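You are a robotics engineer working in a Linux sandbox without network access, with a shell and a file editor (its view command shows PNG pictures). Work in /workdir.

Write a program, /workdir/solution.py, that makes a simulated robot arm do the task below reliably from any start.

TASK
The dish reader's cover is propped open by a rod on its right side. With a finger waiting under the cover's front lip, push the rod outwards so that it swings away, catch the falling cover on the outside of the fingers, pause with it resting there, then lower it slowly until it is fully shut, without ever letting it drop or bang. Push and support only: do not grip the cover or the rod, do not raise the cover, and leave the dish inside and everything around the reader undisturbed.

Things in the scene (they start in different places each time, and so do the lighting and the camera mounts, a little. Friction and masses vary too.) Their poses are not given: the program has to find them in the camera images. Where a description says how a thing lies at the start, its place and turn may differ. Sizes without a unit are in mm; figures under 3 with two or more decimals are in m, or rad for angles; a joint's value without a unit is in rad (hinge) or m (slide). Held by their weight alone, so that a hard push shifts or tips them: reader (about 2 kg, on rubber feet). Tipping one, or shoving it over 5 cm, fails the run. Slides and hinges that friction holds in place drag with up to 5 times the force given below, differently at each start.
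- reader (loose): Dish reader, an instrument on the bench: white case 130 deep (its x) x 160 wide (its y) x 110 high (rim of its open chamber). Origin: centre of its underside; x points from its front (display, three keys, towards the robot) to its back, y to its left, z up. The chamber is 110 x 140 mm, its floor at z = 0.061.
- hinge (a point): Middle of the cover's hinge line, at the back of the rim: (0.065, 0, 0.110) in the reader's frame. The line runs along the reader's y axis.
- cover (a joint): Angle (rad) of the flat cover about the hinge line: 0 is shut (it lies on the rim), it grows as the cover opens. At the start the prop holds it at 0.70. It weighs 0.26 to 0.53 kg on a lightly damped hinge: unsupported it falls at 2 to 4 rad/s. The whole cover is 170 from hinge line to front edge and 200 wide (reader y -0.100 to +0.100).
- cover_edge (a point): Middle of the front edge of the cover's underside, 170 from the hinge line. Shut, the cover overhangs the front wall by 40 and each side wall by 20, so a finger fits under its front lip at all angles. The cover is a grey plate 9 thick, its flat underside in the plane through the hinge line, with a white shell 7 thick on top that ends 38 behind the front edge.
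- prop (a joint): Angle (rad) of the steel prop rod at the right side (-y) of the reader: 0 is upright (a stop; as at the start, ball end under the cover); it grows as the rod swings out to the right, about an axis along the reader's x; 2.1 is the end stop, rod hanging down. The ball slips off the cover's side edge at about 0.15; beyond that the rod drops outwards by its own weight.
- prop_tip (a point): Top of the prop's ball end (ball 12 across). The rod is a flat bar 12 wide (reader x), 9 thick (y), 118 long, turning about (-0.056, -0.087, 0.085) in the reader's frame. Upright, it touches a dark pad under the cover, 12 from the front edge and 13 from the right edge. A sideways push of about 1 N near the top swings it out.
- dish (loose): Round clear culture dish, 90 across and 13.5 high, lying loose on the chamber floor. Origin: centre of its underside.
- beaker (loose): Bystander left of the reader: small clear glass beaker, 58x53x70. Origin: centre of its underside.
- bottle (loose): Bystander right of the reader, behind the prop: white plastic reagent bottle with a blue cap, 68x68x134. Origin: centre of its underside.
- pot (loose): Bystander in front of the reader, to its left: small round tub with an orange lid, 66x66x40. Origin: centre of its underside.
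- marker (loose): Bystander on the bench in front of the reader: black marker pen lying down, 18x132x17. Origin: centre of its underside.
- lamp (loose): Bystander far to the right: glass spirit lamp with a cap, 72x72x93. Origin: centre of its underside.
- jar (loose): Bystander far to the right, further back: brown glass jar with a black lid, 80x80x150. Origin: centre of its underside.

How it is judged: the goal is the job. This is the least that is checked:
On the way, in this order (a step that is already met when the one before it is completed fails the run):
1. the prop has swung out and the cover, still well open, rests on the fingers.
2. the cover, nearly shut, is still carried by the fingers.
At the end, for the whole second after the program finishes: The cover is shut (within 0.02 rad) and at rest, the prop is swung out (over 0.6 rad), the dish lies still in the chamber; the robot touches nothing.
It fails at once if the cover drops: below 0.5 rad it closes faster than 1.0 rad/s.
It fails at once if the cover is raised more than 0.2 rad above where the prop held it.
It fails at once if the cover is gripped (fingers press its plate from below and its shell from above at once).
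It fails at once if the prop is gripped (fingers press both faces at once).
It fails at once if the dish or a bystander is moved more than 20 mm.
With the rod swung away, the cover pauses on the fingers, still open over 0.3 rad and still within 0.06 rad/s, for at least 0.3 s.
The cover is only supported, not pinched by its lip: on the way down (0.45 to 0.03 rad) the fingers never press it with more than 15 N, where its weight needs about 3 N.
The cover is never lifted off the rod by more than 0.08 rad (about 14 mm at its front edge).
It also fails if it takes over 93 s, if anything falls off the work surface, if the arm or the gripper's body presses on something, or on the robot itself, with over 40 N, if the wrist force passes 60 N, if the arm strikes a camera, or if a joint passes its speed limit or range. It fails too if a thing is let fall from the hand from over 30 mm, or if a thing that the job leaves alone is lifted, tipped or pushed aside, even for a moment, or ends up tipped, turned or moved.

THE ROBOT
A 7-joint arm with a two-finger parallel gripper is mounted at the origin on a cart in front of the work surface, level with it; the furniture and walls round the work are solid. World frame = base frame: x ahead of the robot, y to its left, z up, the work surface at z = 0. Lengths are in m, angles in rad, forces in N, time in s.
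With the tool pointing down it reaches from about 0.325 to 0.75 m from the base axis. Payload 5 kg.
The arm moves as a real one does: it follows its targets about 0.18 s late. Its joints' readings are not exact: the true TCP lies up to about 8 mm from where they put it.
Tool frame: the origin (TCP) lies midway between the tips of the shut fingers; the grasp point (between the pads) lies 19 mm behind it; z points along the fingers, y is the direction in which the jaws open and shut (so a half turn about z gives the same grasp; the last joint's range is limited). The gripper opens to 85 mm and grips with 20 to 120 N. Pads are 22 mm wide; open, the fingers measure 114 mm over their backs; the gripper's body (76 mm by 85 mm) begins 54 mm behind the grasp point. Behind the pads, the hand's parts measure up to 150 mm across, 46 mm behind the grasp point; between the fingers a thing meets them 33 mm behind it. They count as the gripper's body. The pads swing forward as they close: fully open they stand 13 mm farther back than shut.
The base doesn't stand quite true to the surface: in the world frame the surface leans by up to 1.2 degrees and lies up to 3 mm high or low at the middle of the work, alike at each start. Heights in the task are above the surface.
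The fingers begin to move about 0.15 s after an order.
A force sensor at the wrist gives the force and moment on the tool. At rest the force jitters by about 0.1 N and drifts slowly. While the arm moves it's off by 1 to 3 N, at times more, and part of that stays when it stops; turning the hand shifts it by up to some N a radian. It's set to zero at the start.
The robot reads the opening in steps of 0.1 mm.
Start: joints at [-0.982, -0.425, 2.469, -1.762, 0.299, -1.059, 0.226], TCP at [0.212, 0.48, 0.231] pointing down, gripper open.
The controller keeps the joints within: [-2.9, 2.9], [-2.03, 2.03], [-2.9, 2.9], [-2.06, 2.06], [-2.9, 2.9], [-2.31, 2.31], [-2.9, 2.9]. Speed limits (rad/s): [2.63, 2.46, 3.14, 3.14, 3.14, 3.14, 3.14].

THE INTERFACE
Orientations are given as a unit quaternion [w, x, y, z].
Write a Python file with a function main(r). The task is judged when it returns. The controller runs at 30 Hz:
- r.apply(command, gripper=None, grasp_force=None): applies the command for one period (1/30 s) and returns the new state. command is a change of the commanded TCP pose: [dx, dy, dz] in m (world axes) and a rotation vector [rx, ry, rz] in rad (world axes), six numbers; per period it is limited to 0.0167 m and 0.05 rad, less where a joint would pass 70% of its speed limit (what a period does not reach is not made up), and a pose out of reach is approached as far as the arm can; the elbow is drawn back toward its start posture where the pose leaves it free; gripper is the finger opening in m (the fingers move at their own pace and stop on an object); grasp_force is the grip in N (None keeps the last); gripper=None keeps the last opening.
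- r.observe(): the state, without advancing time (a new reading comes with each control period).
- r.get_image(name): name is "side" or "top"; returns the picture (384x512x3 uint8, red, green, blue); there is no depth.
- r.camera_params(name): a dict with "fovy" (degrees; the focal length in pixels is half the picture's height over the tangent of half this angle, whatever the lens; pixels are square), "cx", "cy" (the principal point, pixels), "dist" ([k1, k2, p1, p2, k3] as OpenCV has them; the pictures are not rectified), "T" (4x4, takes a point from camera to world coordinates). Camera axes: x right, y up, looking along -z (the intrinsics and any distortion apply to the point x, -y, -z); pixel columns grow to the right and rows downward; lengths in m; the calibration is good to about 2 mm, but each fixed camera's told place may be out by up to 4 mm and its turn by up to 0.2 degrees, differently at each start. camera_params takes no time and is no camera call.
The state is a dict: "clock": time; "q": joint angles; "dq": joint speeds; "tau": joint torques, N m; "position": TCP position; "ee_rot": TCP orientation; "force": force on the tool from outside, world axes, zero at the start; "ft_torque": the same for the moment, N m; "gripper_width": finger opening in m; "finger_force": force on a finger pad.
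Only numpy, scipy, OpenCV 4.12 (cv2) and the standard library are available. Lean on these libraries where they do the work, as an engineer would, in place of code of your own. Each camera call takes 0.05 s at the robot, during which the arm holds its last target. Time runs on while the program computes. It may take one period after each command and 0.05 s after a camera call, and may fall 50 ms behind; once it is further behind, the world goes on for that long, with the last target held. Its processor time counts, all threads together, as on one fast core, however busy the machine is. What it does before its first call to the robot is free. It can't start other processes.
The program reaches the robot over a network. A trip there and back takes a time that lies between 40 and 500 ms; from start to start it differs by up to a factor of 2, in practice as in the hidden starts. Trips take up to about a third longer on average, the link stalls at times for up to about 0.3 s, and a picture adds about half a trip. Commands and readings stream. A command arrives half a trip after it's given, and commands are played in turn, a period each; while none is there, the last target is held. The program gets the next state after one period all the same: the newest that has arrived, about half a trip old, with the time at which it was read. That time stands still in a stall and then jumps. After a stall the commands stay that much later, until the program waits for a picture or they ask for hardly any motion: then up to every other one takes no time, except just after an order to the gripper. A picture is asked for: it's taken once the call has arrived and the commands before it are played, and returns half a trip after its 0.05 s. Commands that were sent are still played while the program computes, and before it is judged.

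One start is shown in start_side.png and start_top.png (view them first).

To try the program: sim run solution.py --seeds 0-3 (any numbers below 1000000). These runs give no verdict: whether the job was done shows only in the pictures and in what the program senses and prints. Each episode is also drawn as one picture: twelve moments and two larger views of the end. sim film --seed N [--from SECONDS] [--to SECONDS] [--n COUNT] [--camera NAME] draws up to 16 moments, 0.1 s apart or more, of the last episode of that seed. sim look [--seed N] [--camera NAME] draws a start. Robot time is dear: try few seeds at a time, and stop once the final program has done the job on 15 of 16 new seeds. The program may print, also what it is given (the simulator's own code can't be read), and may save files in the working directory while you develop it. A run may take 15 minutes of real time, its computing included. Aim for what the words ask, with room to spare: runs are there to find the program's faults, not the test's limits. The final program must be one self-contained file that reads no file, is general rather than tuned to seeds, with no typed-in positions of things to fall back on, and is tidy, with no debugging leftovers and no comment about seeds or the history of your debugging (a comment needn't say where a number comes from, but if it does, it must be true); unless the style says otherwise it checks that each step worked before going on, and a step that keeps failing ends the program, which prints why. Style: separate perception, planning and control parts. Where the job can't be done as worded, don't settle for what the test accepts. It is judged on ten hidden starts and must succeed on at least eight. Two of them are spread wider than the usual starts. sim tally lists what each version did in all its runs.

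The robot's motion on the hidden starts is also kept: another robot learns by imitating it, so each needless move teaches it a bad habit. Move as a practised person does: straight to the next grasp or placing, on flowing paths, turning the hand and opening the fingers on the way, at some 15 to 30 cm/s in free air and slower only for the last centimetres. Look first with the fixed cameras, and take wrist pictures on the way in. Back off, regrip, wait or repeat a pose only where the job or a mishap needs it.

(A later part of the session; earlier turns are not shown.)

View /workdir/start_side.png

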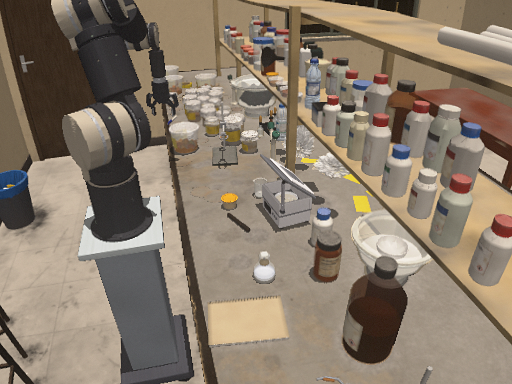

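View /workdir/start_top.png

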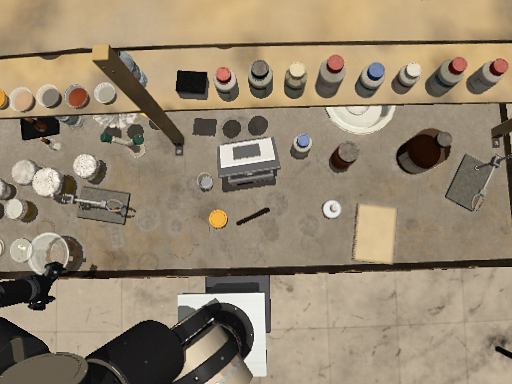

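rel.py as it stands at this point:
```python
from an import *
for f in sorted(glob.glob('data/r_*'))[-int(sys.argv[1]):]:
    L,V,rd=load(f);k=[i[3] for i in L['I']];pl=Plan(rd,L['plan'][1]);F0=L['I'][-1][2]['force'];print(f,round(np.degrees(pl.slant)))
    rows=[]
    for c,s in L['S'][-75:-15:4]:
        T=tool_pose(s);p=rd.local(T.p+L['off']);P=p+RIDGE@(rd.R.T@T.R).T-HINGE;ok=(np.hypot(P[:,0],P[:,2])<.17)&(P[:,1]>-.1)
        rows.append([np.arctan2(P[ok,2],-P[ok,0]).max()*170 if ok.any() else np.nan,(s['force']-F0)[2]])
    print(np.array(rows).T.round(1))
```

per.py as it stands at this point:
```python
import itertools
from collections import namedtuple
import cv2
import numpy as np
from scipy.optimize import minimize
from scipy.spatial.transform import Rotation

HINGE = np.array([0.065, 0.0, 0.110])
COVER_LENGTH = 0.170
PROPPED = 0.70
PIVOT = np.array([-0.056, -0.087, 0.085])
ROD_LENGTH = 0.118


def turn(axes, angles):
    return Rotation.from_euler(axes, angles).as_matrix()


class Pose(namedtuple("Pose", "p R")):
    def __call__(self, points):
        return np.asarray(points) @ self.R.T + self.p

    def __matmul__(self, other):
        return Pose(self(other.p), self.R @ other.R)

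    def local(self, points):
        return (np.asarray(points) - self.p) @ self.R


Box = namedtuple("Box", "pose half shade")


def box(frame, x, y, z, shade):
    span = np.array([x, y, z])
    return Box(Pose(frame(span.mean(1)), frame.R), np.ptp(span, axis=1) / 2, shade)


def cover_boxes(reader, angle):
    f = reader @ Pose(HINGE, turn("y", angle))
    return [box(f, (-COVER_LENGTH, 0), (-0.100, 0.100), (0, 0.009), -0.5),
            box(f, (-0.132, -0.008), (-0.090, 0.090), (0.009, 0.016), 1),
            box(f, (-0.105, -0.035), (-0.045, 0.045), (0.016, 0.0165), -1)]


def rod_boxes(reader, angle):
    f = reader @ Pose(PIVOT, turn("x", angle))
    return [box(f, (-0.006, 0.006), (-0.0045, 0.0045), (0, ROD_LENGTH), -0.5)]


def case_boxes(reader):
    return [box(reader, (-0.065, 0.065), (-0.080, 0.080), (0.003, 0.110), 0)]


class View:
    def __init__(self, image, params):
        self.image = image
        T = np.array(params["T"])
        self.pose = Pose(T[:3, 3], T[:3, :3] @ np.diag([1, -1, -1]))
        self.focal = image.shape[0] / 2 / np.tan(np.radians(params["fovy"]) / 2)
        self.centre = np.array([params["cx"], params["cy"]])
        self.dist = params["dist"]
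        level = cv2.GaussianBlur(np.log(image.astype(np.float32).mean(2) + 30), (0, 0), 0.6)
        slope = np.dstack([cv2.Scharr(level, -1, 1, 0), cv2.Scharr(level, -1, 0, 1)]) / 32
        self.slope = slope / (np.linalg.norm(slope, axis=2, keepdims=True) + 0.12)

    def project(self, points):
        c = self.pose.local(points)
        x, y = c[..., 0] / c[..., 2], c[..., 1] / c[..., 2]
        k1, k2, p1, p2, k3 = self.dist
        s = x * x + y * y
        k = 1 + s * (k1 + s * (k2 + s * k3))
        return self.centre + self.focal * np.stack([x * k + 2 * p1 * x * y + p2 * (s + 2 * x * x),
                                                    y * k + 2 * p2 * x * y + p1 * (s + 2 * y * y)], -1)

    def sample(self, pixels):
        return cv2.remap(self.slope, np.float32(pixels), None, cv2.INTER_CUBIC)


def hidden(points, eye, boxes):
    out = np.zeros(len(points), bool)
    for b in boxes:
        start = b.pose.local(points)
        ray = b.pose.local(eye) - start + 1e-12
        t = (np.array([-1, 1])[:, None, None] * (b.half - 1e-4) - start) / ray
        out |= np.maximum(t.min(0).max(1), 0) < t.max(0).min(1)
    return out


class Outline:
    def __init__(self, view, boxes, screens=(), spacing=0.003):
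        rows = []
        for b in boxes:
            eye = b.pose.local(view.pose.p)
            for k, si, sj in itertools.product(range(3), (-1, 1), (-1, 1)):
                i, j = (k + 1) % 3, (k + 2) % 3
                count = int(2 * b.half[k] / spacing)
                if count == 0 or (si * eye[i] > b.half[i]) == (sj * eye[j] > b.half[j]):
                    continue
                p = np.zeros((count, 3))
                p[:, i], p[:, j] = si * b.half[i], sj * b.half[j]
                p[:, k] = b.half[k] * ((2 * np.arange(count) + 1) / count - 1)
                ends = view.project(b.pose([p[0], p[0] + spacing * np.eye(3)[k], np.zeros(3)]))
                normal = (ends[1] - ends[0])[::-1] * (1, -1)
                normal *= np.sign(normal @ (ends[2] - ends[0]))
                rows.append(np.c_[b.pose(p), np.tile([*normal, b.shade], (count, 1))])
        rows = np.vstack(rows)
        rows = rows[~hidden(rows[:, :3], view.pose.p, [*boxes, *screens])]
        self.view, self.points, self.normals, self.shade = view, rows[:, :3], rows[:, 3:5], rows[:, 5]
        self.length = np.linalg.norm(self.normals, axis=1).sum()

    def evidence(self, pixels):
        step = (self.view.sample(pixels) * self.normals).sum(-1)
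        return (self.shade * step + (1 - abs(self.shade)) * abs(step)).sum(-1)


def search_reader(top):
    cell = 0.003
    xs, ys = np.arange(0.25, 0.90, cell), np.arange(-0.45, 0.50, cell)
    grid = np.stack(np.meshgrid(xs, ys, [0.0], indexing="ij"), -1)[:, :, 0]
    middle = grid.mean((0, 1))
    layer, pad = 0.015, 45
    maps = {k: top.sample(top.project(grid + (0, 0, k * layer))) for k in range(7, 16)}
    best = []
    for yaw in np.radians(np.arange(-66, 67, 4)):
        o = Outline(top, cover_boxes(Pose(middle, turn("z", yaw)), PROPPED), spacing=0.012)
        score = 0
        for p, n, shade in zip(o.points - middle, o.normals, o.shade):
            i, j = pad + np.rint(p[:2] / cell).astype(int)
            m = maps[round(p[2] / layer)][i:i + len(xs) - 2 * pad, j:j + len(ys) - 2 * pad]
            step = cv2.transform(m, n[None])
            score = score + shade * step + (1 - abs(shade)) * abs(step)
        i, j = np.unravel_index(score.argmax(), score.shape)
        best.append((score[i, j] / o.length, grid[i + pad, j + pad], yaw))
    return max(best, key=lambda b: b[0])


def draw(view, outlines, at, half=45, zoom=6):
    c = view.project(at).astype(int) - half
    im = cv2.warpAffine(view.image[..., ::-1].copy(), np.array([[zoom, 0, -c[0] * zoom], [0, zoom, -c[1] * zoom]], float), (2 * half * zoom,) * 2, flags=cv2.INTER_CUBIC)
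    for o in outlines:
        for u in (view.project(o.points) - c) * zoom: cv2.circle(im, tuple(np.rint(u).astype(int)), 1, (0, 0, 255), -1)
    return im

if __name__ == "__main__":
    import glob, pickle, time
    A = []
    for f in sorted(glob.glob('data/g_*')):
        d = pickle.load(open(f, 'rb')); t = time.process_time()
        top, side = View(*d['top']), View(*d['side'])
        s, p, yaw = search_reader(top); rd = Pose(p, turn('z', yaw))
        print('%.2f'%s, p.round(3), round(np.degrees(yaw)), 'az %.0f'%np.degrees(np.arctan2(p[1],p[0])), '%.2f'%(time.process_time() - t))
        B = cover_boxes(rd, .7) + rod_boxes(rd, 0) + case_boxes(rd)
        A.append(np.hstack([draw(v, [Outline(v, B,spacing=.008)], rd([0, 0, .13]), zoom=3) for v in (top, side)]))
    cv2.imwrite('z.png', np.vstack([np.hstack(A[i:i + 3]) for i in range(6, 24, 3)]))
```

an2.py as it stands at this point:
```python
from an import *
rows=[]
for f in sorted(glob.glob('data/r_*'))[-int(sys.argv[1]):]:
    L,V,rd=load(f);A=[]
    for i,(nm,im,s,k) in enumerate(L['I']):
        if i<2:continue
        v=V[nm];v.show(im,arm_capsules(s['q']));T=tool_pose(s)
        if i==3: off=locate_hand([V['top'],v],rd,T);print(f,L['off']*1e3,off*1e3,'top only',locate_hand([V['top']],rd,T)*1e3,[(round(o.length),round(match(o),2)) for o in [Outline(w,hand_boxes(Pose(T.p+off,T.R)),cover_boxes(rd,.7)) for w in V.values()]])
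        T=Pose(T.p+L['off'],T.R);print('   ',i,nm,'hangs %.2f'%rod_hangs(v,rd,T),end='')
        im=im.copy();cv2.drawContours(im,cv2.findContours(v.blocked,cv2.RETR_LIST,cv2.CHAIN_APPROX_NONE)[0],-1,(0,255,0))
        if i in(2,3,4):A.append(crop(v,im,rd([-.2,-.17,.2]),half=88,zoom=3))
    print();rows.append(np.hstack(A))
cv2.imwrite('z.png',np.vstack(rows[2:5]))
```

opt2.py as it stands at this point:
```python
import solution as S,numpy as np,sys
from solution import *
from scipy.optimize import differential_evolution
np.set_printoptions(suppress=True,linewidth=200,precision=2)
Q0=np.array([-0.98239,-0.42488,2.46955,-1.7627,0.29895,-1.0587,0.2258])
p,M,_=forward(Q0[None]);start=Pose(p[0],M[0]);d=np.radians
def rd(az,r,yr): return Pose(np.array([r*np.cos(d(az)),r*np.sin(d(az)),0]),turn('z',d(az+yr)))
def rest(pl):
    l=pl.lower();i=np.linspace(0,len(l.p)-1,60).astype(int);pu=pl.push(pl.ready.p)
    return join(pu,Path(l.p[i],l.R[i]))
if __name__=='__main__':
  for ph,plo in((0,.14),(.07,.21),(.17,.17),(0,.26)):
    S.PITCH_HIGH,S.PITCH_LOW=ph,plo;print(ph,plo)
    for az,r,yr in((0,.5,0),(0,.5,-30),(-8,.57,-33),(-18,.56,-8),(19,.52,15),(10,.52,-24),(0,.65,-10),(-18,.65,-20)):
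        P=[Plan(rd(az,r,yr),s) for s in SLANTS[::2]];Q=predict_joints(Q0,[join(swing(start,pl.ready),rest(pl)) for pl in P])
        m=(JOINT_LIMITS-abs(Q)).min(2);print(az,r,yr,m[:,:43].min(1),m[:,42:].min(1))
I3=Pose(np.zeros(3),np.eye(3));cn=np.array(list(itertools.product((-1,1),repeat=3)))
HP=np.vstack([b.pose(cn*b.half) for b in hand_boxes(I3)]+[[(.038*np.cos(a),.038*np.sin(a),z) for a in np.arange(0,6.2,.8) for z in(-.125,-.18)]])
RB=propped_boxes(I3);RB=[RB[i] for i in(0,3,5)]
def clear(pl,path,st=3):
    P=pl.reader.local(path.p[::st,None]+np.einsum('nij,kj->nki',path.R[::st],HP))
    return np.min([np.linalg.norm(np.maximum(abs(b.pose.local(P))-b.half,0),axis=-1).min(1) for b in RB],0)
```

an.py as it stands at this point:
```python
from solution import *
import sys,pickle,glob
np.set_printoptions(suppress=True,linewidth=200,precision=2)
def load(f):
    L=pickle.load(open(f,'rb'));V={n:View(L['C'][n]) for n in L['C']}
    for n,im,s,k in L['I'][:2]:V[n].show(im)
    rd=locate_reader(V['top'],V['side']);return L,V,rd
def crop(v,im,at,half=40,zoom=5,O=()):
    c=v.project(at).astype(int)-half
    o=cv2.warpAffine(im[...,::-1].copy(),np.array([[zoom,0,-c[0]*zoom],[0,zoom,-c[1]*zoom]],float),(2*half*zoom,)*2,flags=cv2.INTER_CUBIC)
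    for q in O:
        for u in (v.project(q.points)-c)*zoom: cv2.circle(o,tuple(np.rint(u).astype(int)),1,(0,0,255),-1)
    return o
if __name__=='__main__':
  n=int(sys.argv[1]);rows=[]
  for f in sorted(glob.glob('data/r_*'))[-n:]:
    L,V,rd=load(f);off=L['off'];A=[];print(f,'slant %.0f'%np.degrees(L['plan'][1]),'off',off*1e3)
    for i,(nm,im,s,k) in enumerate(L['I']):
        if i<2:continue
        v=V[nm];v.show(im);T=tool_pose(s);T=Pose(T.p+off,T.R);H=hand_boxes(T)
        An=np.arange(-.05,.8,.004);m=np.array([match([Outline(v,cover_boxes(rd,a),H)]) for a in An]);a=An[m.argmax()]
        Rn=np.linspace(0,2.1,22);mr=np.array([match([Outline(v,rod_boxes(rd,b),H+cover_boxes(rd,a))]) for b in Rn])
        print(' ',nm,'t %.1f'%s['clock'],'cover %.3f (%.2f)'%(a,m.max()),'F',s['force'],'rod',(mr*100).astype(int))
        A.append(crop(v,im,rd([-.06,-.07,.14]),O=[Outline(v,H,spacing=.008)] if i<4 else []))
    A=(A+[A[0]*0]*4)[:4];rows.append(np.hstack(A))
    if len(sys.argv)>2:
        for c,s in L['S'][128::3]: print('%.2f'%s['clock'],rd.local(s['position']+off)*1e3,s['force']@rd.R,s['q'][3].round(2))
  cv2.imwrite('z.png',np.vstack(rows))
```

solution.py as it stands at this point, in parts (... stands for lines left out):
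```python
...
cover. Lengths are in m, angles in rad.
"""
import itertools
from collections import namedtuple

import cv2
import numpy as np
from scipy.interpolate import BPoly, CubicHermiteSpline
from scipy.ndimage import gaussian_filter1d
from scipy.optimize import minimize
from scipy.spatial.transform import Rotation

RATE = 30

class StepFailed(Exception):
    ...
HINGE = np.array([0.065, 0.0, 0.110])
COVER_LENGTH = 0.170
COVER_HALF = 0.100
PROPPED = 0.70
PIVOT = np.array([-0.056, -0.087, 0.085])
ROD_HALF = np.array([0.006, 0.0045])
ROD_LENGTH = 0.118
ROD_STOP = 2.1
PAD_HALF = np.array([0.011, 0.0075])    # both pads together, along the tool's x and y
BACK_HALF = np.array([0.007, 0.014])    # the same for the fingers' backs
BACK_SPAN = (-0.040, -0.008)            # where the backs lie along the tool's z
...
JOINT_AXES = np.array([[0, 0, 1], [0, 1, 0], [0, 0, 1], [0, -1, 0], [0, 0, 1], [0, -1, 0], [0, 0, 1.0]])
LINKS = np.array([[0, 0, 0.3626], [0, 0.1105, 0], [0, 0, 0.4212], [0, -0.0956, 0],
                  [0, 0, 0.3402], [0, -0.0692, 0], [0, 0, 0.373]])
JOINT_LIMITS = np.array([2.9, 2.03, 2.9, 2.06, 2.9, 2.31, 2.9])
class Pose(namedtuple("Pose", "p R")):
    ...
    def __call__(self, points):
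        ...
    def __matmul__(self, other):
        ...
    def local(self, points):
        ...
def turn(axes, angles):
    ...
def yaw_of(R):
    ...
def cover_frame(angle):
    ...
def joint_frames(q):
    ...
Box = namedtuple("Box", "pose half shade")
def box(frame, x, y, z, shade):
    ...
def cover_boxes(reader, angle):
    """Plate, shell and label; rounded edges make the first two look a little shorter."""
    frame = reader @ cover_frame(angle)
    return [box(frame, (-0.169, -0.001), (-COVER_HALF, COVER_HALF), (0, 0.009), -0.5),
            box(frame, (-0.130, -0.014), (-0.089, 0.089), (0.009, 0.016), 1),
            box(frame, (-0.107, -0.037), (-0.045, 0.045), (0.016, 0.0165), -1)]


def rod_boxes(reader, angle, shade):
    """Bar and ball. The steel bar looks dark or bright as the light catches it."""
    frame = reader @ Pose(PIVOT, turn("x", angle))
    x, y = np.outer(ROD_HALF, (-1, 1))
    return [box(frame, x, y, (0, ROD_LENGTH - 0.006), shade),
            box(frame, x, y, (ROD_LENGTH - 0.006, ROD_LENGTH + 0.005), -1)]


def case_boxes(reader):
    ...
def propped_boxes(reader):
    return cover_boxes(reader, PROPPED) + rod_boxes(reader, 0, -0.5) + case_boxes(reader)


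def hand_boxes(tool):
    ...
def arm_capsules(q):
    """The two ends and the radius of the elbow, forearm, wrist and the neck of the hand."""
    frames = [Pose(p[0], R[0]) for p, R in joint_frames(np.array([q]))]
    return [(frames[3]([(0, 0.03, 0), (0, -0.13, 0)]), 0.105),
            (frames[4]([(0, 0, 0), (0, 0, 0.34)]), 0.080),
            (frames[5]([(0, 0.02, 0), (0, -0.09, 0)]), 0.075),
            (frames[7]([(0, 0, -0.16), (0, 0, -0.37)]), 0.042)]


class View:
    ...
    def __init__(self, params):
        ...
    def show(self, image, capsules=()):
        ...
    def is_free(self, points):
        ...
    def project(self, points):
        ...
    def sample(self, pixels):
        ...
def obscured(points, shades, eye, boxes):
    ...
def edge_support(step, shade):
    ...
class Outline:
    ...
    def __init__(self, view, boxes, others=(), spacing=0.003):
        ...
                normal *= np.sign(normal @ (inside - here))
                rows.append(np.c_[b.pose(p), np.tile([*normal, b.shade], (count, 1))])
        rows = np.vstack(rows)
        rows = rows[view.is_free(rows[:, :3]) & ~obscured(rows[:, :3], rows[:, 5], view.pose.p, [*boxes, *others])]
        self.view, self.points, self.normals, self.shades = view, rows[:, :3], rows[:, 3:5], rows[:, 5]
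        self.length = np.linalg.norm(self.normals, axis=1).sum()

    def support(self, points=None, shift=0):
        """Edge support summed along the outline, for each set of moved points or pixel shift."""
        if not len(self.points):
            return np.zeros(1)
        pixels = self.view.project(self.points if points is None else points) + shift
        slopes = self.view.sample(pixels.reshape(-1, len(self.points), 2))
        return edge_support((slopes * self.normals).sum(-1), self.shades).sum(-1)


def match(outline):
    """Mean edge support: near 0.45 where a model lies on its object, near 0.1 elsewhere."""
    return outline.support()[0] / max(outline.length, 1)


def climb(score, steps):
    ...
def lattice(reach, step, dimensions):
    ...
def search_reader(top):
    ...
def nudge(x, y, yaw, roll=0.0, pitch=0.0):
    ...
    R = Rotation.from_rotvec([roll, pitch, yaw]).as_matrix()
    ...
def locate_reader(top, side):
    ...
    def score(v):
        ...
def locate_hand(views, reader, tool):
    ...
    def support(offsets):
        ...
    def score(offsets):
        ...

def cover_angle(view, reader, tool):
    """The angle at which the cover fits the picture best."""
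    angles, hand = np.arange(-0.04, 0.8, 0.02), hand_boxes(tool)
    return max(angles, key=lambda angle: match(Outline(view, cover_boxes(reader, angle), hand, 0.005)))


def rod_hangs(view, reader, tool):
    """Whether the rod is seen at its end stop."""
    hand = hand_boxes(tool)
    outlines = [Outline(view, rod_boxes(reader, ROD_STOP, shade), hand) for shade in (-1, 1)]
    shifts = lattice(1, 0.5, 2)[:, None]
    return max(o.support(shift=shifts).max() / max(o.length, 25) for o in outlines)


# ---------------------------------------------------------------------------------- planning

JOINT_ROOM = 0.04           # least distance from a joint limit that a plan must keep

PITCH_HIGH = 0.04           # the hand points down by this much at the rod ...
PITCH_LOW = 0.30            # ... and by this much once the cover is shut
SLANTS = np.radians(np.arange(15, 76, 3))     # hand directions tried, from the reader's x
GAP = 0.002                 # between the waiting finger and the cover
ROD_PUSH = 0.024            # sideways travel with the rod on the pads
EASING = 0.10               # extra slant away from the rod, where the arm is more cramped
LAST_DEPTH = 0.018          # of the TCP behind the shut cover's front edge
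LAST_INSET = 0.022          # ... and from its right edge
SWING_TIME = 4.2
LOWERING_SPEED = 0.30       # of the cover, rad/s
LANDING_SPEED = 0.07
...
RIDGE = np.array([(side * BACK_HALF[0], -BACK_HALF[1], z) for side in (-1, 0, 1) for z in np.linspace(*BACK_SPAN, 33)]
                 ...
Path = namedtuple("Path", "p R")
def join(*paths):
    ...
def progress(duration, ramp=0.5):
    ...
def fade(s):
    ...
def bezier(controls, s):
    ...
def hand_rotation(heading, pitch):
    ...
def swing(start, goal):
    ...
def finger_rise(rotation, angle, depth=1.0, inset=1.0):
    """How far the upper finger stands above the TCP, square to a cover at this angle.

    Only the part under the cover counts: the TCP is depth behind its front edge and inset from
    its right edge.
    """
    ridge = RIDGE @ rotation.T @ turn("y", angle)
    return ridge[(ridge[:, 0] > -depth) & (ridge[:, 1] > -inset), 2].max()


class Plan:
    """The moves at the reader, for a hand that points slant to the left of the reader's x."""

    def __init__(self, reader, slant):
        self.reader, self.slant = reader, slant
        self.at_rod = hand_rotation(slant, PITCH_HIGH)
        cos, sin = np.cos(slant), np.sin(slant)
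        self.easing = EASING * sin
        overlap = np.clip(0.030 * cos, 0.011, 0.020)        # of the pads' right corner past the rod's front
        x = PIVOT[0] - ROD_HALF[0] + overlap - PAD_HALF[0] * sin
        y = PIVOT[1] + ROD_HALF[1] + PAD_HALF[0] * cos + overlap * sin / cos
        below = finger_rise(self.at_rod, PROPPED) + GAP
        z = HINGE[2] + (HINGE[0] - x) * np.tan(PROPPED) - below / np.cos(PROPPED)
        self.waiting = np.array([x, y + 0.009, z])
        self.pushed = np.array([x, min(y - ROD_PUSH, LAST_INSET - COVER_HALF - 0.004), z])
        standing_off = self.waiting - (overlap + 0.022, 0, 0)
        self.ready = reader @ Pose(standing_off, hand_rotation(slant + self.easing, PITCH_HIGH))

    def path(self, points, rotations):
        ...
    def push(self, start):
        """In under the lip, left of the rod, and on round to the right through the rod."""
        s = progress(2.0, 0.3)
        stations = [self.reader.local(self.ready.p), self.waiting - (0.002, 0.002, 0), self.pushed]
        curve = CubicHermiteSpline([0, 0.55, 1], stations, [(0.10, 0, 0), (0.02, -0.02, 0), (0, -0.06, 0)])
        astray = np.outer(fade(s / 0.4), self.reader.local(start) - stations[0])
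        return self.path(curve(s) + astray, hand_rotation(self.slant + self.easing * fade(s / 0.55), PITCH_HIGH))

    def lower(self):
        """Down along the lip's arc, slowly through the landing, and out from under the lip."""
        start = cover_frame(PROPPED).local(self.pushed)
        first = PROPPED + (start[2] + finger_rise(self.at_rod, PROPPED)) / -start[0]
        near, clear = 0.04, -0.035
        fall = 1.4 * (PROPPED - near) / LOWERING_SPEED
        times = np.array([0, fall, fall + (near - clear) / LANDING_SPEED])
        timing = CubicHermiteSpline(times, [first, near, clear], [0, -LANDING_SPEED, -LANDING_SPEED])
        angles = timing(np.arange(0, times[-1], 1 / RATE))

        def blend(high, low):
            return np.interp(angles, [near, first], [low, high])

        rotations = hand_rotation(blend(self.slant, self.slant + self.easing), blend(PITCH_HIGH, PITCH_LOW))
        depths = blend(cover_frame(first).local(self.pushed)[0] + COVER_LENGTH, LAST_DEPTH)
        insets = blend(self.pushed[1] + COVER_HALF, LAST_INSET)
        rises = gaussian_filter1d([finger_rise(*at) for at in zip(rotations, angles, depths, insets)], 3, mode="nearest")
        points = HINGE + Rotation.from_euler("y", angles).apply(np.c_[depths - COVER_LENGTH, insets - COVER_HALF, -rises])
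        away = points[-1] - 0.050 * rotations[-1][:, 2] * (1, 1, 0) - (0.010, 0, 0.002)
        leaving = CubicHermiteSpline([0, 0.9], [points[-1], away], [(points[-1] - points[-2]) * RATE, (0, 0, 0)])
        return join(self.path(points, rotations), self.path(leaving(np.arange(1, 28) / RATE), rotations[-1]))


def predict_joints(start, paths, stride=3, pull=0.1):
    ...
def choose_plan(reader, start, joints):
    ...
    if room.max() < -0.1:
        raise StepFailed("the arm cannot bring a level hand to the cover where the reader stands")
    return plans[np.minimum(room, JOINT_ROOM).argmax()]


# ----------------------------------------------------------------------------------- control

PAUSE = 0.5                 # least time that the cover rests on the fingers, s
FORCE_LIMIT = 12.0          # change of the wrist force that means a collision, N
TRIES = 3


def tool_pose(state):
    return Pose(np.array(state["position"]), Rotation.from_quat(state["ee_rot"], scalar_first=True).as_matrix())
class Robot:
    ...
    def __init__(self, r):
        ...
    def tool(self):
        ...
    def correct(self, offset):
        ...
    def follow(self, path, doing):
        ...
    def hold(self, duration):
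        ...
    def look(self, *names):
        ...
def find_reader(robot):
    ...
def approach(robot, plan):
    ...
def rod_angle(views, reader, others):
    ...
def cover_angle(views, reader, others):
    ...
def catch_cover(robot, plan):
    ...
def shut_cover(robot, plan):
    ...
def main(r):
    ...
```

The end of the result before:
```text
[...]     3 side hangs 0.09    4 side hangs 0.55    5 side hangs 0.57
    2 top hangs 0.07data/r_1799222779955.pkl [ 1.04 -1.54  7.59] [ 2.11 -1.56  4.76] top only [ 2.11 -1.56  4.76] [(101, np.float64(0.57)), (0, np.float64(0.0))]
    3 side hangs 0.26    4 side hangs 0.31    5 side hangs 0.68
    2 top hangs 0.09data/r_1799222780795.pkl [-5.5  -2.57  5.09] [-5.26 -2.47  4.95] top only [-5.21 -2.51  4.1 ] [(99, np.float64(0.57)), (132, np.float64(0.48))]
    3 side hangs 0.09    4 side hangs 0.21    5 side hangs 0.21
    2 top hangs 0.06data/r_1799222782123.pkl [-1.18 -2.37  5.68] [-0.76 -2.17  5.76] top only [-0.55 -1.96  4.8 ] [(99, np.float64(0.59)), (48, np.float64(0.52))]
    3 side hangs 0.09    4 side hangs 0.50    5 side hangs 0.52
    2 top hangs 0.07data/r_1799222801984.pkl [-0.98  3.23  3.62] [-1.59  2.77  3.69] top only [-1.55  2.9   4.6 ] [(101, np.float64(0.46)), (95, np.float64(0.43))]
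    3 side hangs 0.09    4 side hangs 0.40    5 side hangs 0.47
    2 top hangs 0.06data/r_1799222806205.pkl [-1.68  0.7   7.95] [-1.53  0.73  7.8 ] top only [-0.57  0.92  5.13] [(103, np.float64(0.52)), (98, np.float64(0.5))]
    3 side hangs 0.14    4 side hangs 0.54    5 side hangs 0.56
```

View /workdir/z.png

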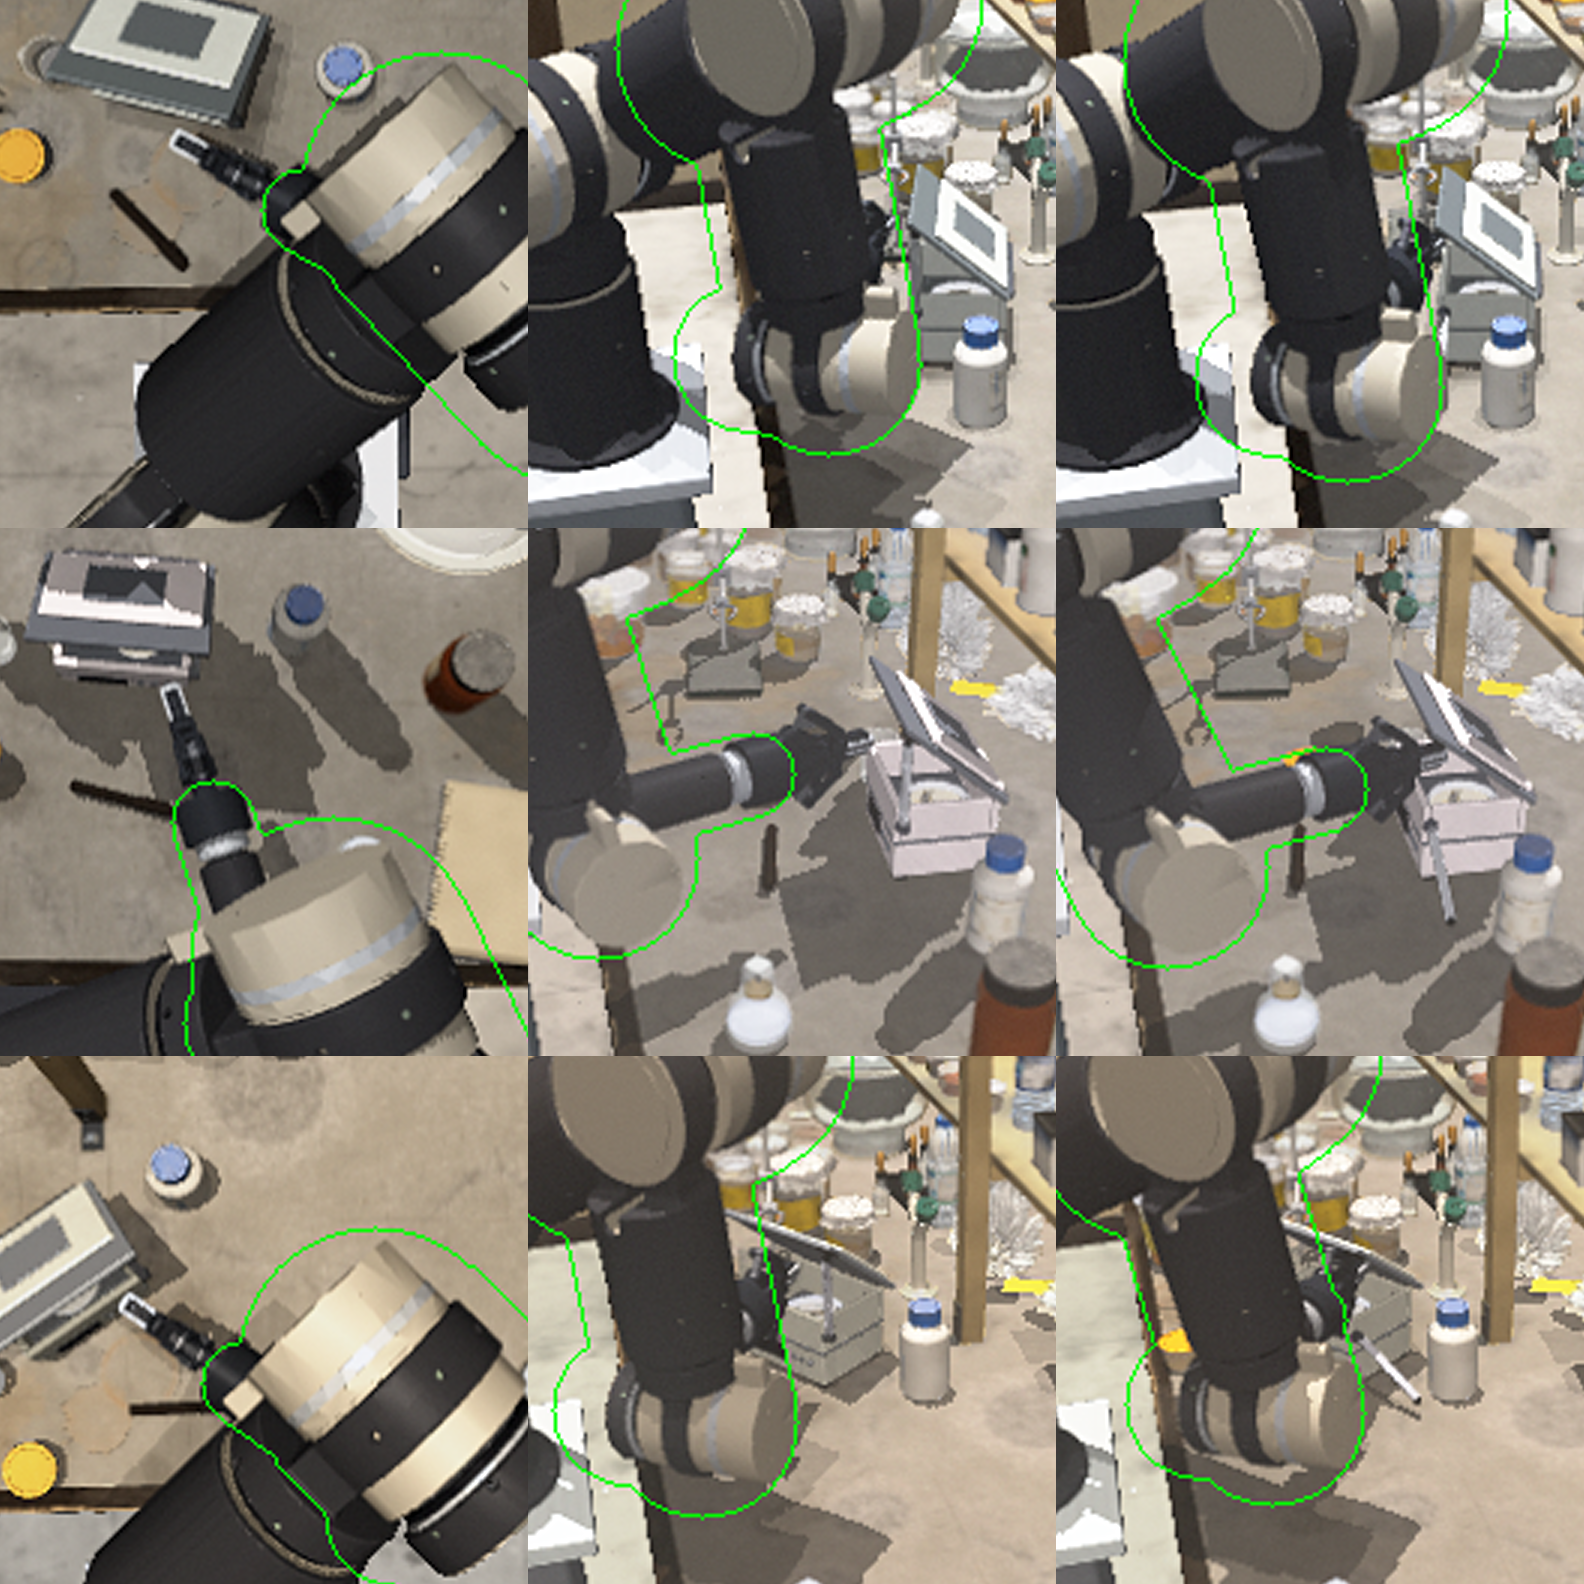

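```bash
cd /workdir; python3 - <<'E'
s=open('solution.py').read()
def rep(a,b):
    global s
    assert s.count(a)==1,(a,s.count(a))
    s=s.replace(a,b)
rep("0.34)]), 0.080)","0.34)]), 0.060)");rep("[(0, 0.02, 0), (0, -0.09, 0)]), 0.075)","[(0, 0, 0), (0, -0.09, 0)]), 0.068)")
rep('''def rod_boxes(reader, angle, shade):
    """Bar and ball. The steel bar looks dark or bright as the light catches it."""''','''def rod_boxes(reader, angle):
    """Bar and ball."""''')
rep("ROD_LENGTH - 0.006), shade)","ROD_LENGTH - 0.006), -0.5)");rep("rod_boxes(reader, 0, -0.5)","rod_boxes(reader, 0)")
a=s.index("    def support(self, points=None");b=s.index("def match(")
s=s[:a]+'''    def steps(self, points=None, shift=0):
        """Inward brightness step at each point: a row for each set of moved points or pixel shift."""
        if not len(self.points):
            return np.zeros((1, 0))
        pixels = self.view.project(self.points if points is None else points) + shift
        return (self.view.sample(pixels.reshape(-1, len(self.points), 2)) * self.normals).sum(-1)

    def support(self, points=None, shift=0):
        """Edge support summed along the outline, for each row of steps."""
        return edge_support(self.steps(points, shift), self.shades).sum(-1)


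'''+s[b:]
a=s.index("def rod_hangs");b=s.index("# ---------------------------------------------------------------------------------- planning")
s=s[:a]+'''def rod_hangs(view, reader, tool):
    """Whether the rod lies at its end stop; None if too little of that place is in view.

    Each stretch of the steel bar may be brighter or darker than what is behind it.
    """
    outline = Outline(view, rod_boxes(reader, ROD_STOP)[:1], hand_boxes(tool) + cover_boxes(reader, PROPPED))
    if outline.length < 25:
        return None
    stretch = (np.linalg.norm(outline.points - reader(PIVOT), axis=1) / 0.02).astype(int)
    contrast = max(abs(np.bincount(stretch, row)).sum() for row in outline.steps(shift=lattice(1, 0.5, 2)[:, None]))
    return contrast / outline.length


'''+s[b:]
open('solution.py','w').write(s)
E
sed -i "s/'hangs %.2f'%rod_hangs(v,rd,T)/'hangs',np.round(rod_hangs(v,rd,T) or -1,2)/" an2.py; python3 an2.py 7
```

```text
    2 top hangs 0.07data/r_1799222622151.pkl [ 3.5  -1.4   4.63] [ 3.42 -1.55  4.75] top only [ 3.76 -1.45  5.48] [(101, np.float64(0.54)), (103, np.float64(0.5))]
    3 side hangs 0.15    4 side hangs 0.43    5 side hangs 0.48
    2 top hangs 0.08data/r_1799222778271.pkl [0.54 1.84 3.59] [0.29 1.63 3.79] top only [0.9  0.77 4.55] [(107, np.float64(0.47)), (145, np.float64(0.45))]
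    3 side hangs 0.12    4 side hangs 0.6    5 side hangs 0.62
    2 top hangs 0.11data/r_1799222779955.pkl [ 1.04 -1.54  7.59] [ 0.83 -1.63  6.77] top only [ 2.11 -1.56  4.76] [(101, np.float64(0.56)), (35, np.float64(0.5))]
    3 side hangs 0.22    4 side hangs 0.35    5 side hangs 0.69
    2 top hangs 0.09data/r_1799222780795.pkl [-5.5  -2.57  5.09] [-5.26 -2.47  4.95] top only [-5.21 -2.51  4.1 ] [(99, np.float64(0.57)), (132, np.float64(0.48))]
    3 side hangs 0.11    4 side hangs 0.4    5 side hangs 0.4
    2 top hangs 0.08data/r_1799222782123.pkl [-1.18 -2.37  5.68] [-0.77 -2.32  5.83] top only [-0.55 -1.96  4.8 ] [(99, np.float64(0.59)), (73, np.float64(0.5))]
    3 side hangs 0.13    4 side hangs 0.51    5 side hangs 0.54
    2 top hangs 0.08data/r_1799222801984.pkl [-0.98  3.23  3.62] [-1.59  2.77  3.69] top only [-1.55  2.9   4.6 ] [(101, np.float64(0.46)), (95, np.float64(0.43))]
    3 side hangs 0.12    4 side hangs 0.45    5 side hangs 0.49
    2 top hangs 0.06data/r_1799222806205.pkl [-1.68  0.7   7.95] [-1.53  0.73  7.8 ] top only [-0.57  0.92  5.13] [(103, np.float64(0.52)), (98, np.float64(0.5))]
    3 side hangs 0.25    4 side hangs 0.58    5 side hangs 0.58
```

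```bash
cd /workdir; python3 - <<'E'
s=open('solution.py').read()
def rep(a,b):
    global s
    assert s.count(a)==1,(a,s.count(a))
    s=s.replace(a,b)
rep("return contrast / outline.length","return contrast > 0.3 * outline.length")
rep('''    """The moves at the reader, for a hand that points slant to the left of the reader's x."""

    def __init__(self, reader, slant):''','''    """The moves at the reader, for a hand that points slant to the left of the reader's x.

    The stations waiting and pushed are TCP positions in the reader's frame; ready is a world pose.
    """

    def __init__(self, reader, slant, deeper=0.0):''')
rep("0.011, 0.020)        # of","0.011, 0.020) + deeper   # of")
rep('''    def lower(self):''','''    def push_again(self, previous):
        """Back to the left, further in and through the rod again, staying under the lip."""
        stations = [previous.pushed, previous.waiting, self.waiting, self.pushed]
        return self.path(PchipInterpolator([0, 0.4, 0.6, 1], stations)(progress(2.5, 0.2)), self.at_rod)

    def lower(self):''')
rep("BPoly, CubicHermiteSpline","BPoly, CubicHermiteSpline, PchipInterpolator")
rep("0.050 * rotations[-1]","0.040 * rotations[-1]")
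a=s.index("PAUSE = 0.5")
s=s[:a]+'''SETTLE = 0.3                # time for the arm to catch up with its target, s
PAUSE = 0.4                 # further rest of the cover on the fingers, once seen there, s
COVER_LOAD = 0.5            # the cover on the fingers presses with more than this, N
FORCE_LIMIT = 20.0          # change of the wrist force that means a collision, N
TRIES = 3


def tool_pose(state):
    return Pose(np.array(state["position"]), Rotation.from_quat(state["ee_rot"], scalar_first=True).as_matrix())


class Robot:
    """Streams paths to the arm and pictures to the views. Poses are as the cameras see them."""

    def __init__(self, r):
        self.r = r
        self.views = {name: View(r.camera_params(name)) for name in ("top", "side")}
        self.state = r.observe()
        self.target = tool_pose(self.state)
        self.offset = np.zeros(3)       # from the TCP by the joint readings to the TCP as seen

    @property
    def tool(self):
        pose = tool_pose(self.state)
        return Pose(pose.p + self.offset, pose.R)

    @property
    def force(self):
        return np.array(self.state["force"])

    def correct(self, offset):
        """With the arm at rest: takes in where the hand was seen, and goes on from there."""
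        self.offset = self.offset + offset
        self.target = self.tool

    def follow(self, path, doing):
        """Plays a path with the fingers shut and lets the arm settle; stops at a collision."""
        baseline = felt = self.force
        for p, R in zip(*path):
            rotation = Rotation.from_matrix(R @ self.target.R.T).as_rotvec()
            self.state = self.r.apply(np.r_[p - self.target.p, rotation], gripper=0.0, grasp_force=40)
            self.target = Pose(p, R)
            felt = (felt + self.force) / 2
            if np.linalg.norm(felt - baseline) > FORCE_LIMIT:
                raise StepFailed(f"the hand met an obstacle while {doing}")
        for _ in range(round(SETTLE * RATE)):
            self.state = self.r.apply(np.zeros(6))

    def wait_until(self, clock):
        while self.state["clock"] < clock:
            self.state = self.r.apply(np.zeros(6))

    def look(self, name, arm_in_front=True):
        image = self.r.get_image(name)
        self.state = self.r.observe()
        self.views[name].show(image, arm_capsules(self.state["q"]) if arm_in_front else ())
        return self.views[name]


def until_seen(measure, complaint):
    for _ in range(TRIES):
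        found = measure()
        if found is not None:
            return found
    raise StepFailed(complaint)


def find_reader(robot):
    return until_seen(lambda: locate_reader(robot.look("top", False), robot.look("side", False)),
                      "no reader with its cover propped open is to be seen")


def approach(robot, plan):
    """Swings to just before the lip, and there measures the hand against the reader."""
    robot.follow(swing(robot.target, plan.ready), "approaching the reader")
    robot.correct(until_seen(lambda: locate_hand([robot.look("top"), robot.look("side")], plan.reader, robot.tool),
                             "the hand is not to be seen in front of the cover"))
    turned_off = Rotation.from_matrix(robot.tool.R @ plan.ready.R.T).magnitude()
    if np.linalg.norm(robot.tool.p - plan.ready.p) > 0.03 or turned_off > 0.08:
        raise StepFailed("the arm did not reach its place in front of the cover")
    if robot.state["gripper_width"] > 0.003:
        raise StepFailed("the fingers did not shut")


def look_for_rod(robot, reader):
    """Whether a camera shows the rod hanging down; None if neither can see the place."""
    verdict = None
    for name in ("side", "top"):
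        hangs = rod_hangs(robot.look(name), reader, robot.tool)
        if hangs:
            return True
        if hangs is not None:
            verdict = False
    return verdict


def catch_cover(robot, plan):
    """Pushes the rod away and pauses with the cover on the fingers. Returns the plan that did it."""
    reader, unloaded = plan.reader, robot.force
    closing = -(reader @ cover_frame(PROPPED)).R[:, 2]
    path = plan.push(robot.target.p)
    for attempt in range(TRIES):
        robot.follow(path, "pushing the rod")
        hangs = look_for_rod(robot, reader)
        loaded = (robot.force - unloaded) @ closing > COVER_LOAD
        # The cover's weight alone will do if the rod's place is hidden, or after a repeated push.
        if hangs or (loaded and (hangs is None or attempt > 0)):
            break
        previous, plan = plan, Plan(reader, plan.slant, deeper=0.006 * (attempt + 1))
        path = plan.push_again(previous)
    else:
        raise StepFailed("the rod does not swing away")
    if not loaded and cover_angle(robot.views["side"], reader, robot.tool) < 0.5:
        raise StepFailed("the cover fell past the fingers")
    robot.wait_until(robot.state["clock"] + PAUSE)
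    return plan


def shut_cover(robot, plan):
    robot.follow(plan.lower(), "lowering the cover")
    angle = cover_angle(robot.look("side"), plan.reader, robot.tool)
    if angle > 0.03:
        raise StepFailed(f"the cover is still open by {angle:.2f} rad")


def main(r):
    robot = Robot(r)
    try:
        reader = find_reader(robot)
        plan = choose_plan(reader, robot.target, np.array(robot.state["q"]))
        approach(robot, plan)
        plan = catch_cover(robot, plan)
        shut_cover(robot, plan)
    except StepFailed as failure:
        print(f"Stopped: {failure}.")
    else:
        print("The rod is swung out and the cover is shut.")
'''
open('solution.py','w').write(s)
E
sed -i 's/^p,M,_=forward(Q0\[None\])/p,M=joint_frames(Q0[None])[-1]/' opt2.py
cat > t2.py <<'E'
from opt2 import *
import glob,pickle
for f in sorted(glob.glob('data/r_*')):
    L=pickle.load(open(f,'rb'));print('settle',np.linalg.norm(L['I'][2][2]['position']-L['I'][3][2]['position']).round(4),'maxF',max(np.linalg.norm(s['force']) for c,s in L['S']).round(1))
for az in(-25,0,25):
  for r in(.47,.52,.6,.67):
    o=[]
    for yr in(-40,-30,-15,10,35):
        try: pl=choose_plan(rd(az,r,yr),start,Q0)
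        except StepFailed: o.append('%-34s'%'FAIL');continue
        sw,pu,lo=swing(start,pl.ready),pl.push(pl.ready.p),pl.lower();Q=predict_joints(Q0,[join(sw,pu,lo)])[0];m=(JOINT_LIMITS-abs(Q)).min(1)
        w=Rotation.from_matrix(sw.R[1:]@sw.R[:-1].mT).magnitude().max();v=(abs(np.diff(Q,axis=0))*10/[2.63,2.46,3.14,3.14,3.14,3.14,3.14]).max()
        o.append('%2.0f m%3.0f %3.0f %3.0f c%2.0f w%2.0f v%2.0f z%2.0f'%(np.degrees(pl.slant),m[:42].min()*100,m[42:62].min()*100,m[62:].min()*100,clear(pl,sw).min()*1e3,w*1e3,v*100,100*joint_frames(Q)[3][0][:,2].min()))
    print('%3d %.2f'%(az,r),' | '.join(o))
E
OMP_NUM_THREADS=1 python3 t2.py
```

```text
settle 0.0005 maxF 6.9
settle 0.0004 maxF 6.5
settle 0.0002 maxF 5.9
settle 0.0007 maxF 5.3
settle 0.0006 maxF 4.3
settle 0.0007 maxF 4.2
settle 0.001 maxF 5.5
-25 0.47 FAIL                               | 75 m  5   3  12 c21 w40 v55 z49 | 57 m  7   6  15 c27 w41 v55 z51 | 24 m  6   5  13 c28 w42 v56 z49 | 15 m 12  15  16 c25 w43 v48 z55
-25 0.52 75 m -7 -10  -3 c21 w42 v65 z46 | 75 m  8   8  15 c21 w40 v51 z53 | 54 m  7   6  14 c27 w41 v54 z52 | 21 m  5   4  12 c27 w42 v55 z50 | 15 m 13  18  17 c25 w43 v46 z52
-25 0.60 75 m  2   0   4 c21 w42 v54 z51 | 66 m  7   5  10 c25 w41 v52 z52 | 48 m  6   6  13 c29 w41 v53 z52 | 18 m  7   8  13 c27 w43 v54 z53 | 15 m 15  25  25 c25 w43 v43 z47
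-25 0.67 72 m  7   7   8 c24 w42 v52 z53 | 60 m  6   6  10 c26 w42 v54 z53 | 42 m  5   7  12 c29 w43 v55 z53 | 15 m  7  12  13 c26 w43 v54 z55 | 15 m 16  37  40 c24 w42 v44 z44
  0 0.47 FAIL                               | 75 m  3   1  10 c21 w37 v53 z50 | 57 m  5   4  13 c27 w38 v53 z51 | 27 m  7   7  15 c29 w39 v51 z52 | 15 m 12  15  15 c26 w41 v48 z55
  0 0.52 FAIL                               | 75 m  7   5  13 c21 w37 v50 z53 | 54 m  5   4  12 c27 w38 v51 z52 | 24 m  7   7  14 c28 w39 v51 z53 | 15 m 13  17  16 c26 w40 v46 z52
  0 0.60 75 m  0  -2   2 c21 w39 v52 z52 | 69 m  8   7  12 c25 w38 v49 z54 | 51 m  8   9  14 c28 w38 v49 z55 | 18 m  5   6  13 c27 w40 v52 z53 | 15 m 14  24  23 c26 w40 v43 z46
  0 0.67 72 m  5   5   6 c24 w40 v51 z53 | 63 m  8   9  13 c26 w39 v49 z55 | 45 m  7  10  14 c29 w40 v51 z55 | 15 m  7  10  12 c26 w41 v52 z55 | 15 m 16  35  38 c26 w40 v46 z43
 25 0.47 FAIL                               | 75 m  0  -1   8 c21 w36 v54 z51 | 60 m  5   5  14 c26 w37 v53 z53 | 27 m  5   4  13 c29 w37 v51 z53 | 15 m 12  14  15 c26 w39 v49 z54
 25 0.52 FAIL                               | 75 m  4   3  11 c21 w36 v51 z53 | 57 m  6   6  14 c27 w36 v50 z54 | 24 m  5   5  12 c28 w36 v49 z53 | 15 m 13  16  16 c26 w39 v46 z52
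 25 0.60 75 m -2  -4  -0 c21 w37 v50 z53 | 69 m  6   5  10 c25 w36 v47 z54 | 51 m  5   7  13 c28 w36 v48 z55 | 21 m  7   9  14 c27 w37 v48 z55 | 15 m 14  22  22 c26 w38 v44 z46
 25 0.67 75 m  6   7   9 c21 w37 v47 z55 | 63 m  5   7  10 c26 w37 v48 z55 | 45 m  5   8  13 c29 w38 v49 z55 | 15 m  5   8  12 c26 w39 v50 z55 | 15 m 16  34  37 c26 w38 v48 z42
```

```bash
cd /workdir; (cat solution.py; echo '
_lh=locate_hand
def locate_hand(v,rd,t): return _lh(v,rd,t)+rd.R@np.array([.021,0,-.0177])'; cat harness.py) > fault1.py; (cat solution.py; echo '
def rod_hangs(*a): return False'; cat harness.py) > fault2.py; sim run fault1.py --seeds 1; sim run fault2.py --seeds 12; sed -i 's/match(\[Outline(v,cover_boxes(rd,a),H)\])/match(Outline(v,cover_boxes(rd,a),H))/; /Rn=np.linspace/d; s/,.rod.,(mr\*100).astype(int))/,"hangs",rod_hangs(v,rd,T))/; s/v.show(im);T=/v.show(im,arm_capsules(s["q"]));T=/; s/A=(A+\[A\[0\]\*0\]\*4)\[:4\]/A=(A+[A[0]*0]*4)[:3]+[A[-1]]/' an.py; python3 an.py 2; python3 rel.py 2
```

View /workdir/z.png

```text
seed 1: ran (29.43 s, 0.66 s of it while the program computed)
  peaks (forces smoothed over 0.04 s; joint_speed as a share of its limit): {'wrist_N': 5.85, 'joint_speed': 0.46}
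  printed:
    reader [0.631 0.004 0.   ] yaw -5 slant 36
    offset [ 18.9   0.8 -12.3]
    The rod is swung out and the cover is shut.
    room [1.9  0.91 0.43 0.03 1.16 0.89 1.32]
    data/r_1799223168854.pkl
seed 1 drawn, picture: /workdir/pics/film_37_1.png
1 run
seed 12: ran (24.94 s, 0.69 s of it while the program computed)
  peaks (forces smoothed over 0.04 s; joint_speed as a share of its limit): {'wrist_N': 7.96, 'joint_speed': 0.45}
  printed:
    reader [ 0.591 -0.036  0.   ] yaw -30 slant 66
    offset [0.2 1.1 4.2]
    The rod is swung out and the cover is shut.
    room [1.8  0.89 0.43 0.06 1.33 0.83 1.31]
    data/r_1799223208419.pkl
seed 12 drawn, picture: /workdir/pics/film_38_12.png
1 run
data/r_1799223168854.pkl slant 36 off [ 18.91   0.76 -12.3 ]
  top t 7.2 cover 0.706 (0.46) F [-2.24  1.07 -2.41] hangs False
  side t 8.0 cover 0.698 (0.56) F [-2.08  1.09 -2.2 ] hangs False
  side t 11.3 cover 0.698 (0.56) F [-1.87  1.24 -2.21] hangs False
  top t 12.1 cover 0.702 (0.47) F [-1.89  1.14 -2.34] hangs False
  side t 15.8 cover 0.694 (0.56) F [-1.94  1.74 -2.7 ] hangs False
  top t 16.6 cover 0.702 (0.46) F [-2.13  1.45 -2.46] hangs False
  side t 20.3 cover 0.682 (0.57) F [-2.89  2.49 -3.94] hangs False
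  top t 21.2 cover 0.690 (0.46) F [-3.21  2.31 -3.07] hangs True
  side t 27.8 cover -0.002 (0.43) F [-2.28  0.98 -1.77] hangs True
data/r_1799223208419.pkl slant 66 off [0.21 1.07 4.15]
  top t 7.2 cover 0.698 (0.57) F [-0.05  0.46  0.95] hangs False
  side t 8.0 cover 0.694 (0.52) F [0.25 0.44 0.78] hangs False
  side t 11.3 cover 0.690 (0.51) F [-0.07  1.46 -0.24] hangs True
  top t 12.1 cover 0.694 (0.57) F [-0.14  1.52 -0.13] hangs True
  side t 15.8 cover 0.690 (0.50) F [-0.33  1.66 -0.16] hangs True
  top t 16.6 cover 0.698 (0.57) F [-0.46  1.61  0.23] hangs True
  side t 23.3 cover -0.006 (0.43) F [0.13 0.51 0.83] hangs True
data/r_1799223168854.pkl 36
[[38.1 34.9 26.4 21.  16.6 13.4  9.6  8.1  5.7  3.9  2.4  0.9 -0.2 -2.1 -3.2]
 [-2.2 -2.2 -3.3 -2.7 -2.2 -1.8 -1.8 -1.8 -1.7 -2.  -1.6 -1.6 -1.8 -2.2 -2. ]]
data/r_1799223208419.pkl 66
[[37.4 32.5 26.9 20.8 16.1 12.5 10.2  7.5  5.9  3.9  2.4  0.7 -0.8 -2.1 -3.8]
 [-0.9 -0.6 -0.8 -0.4 -1.1 -1.7 -1.1 -1.8 -1.5 -1.2 -1.5 -0.9 -1.   0.2  0.1]]
```

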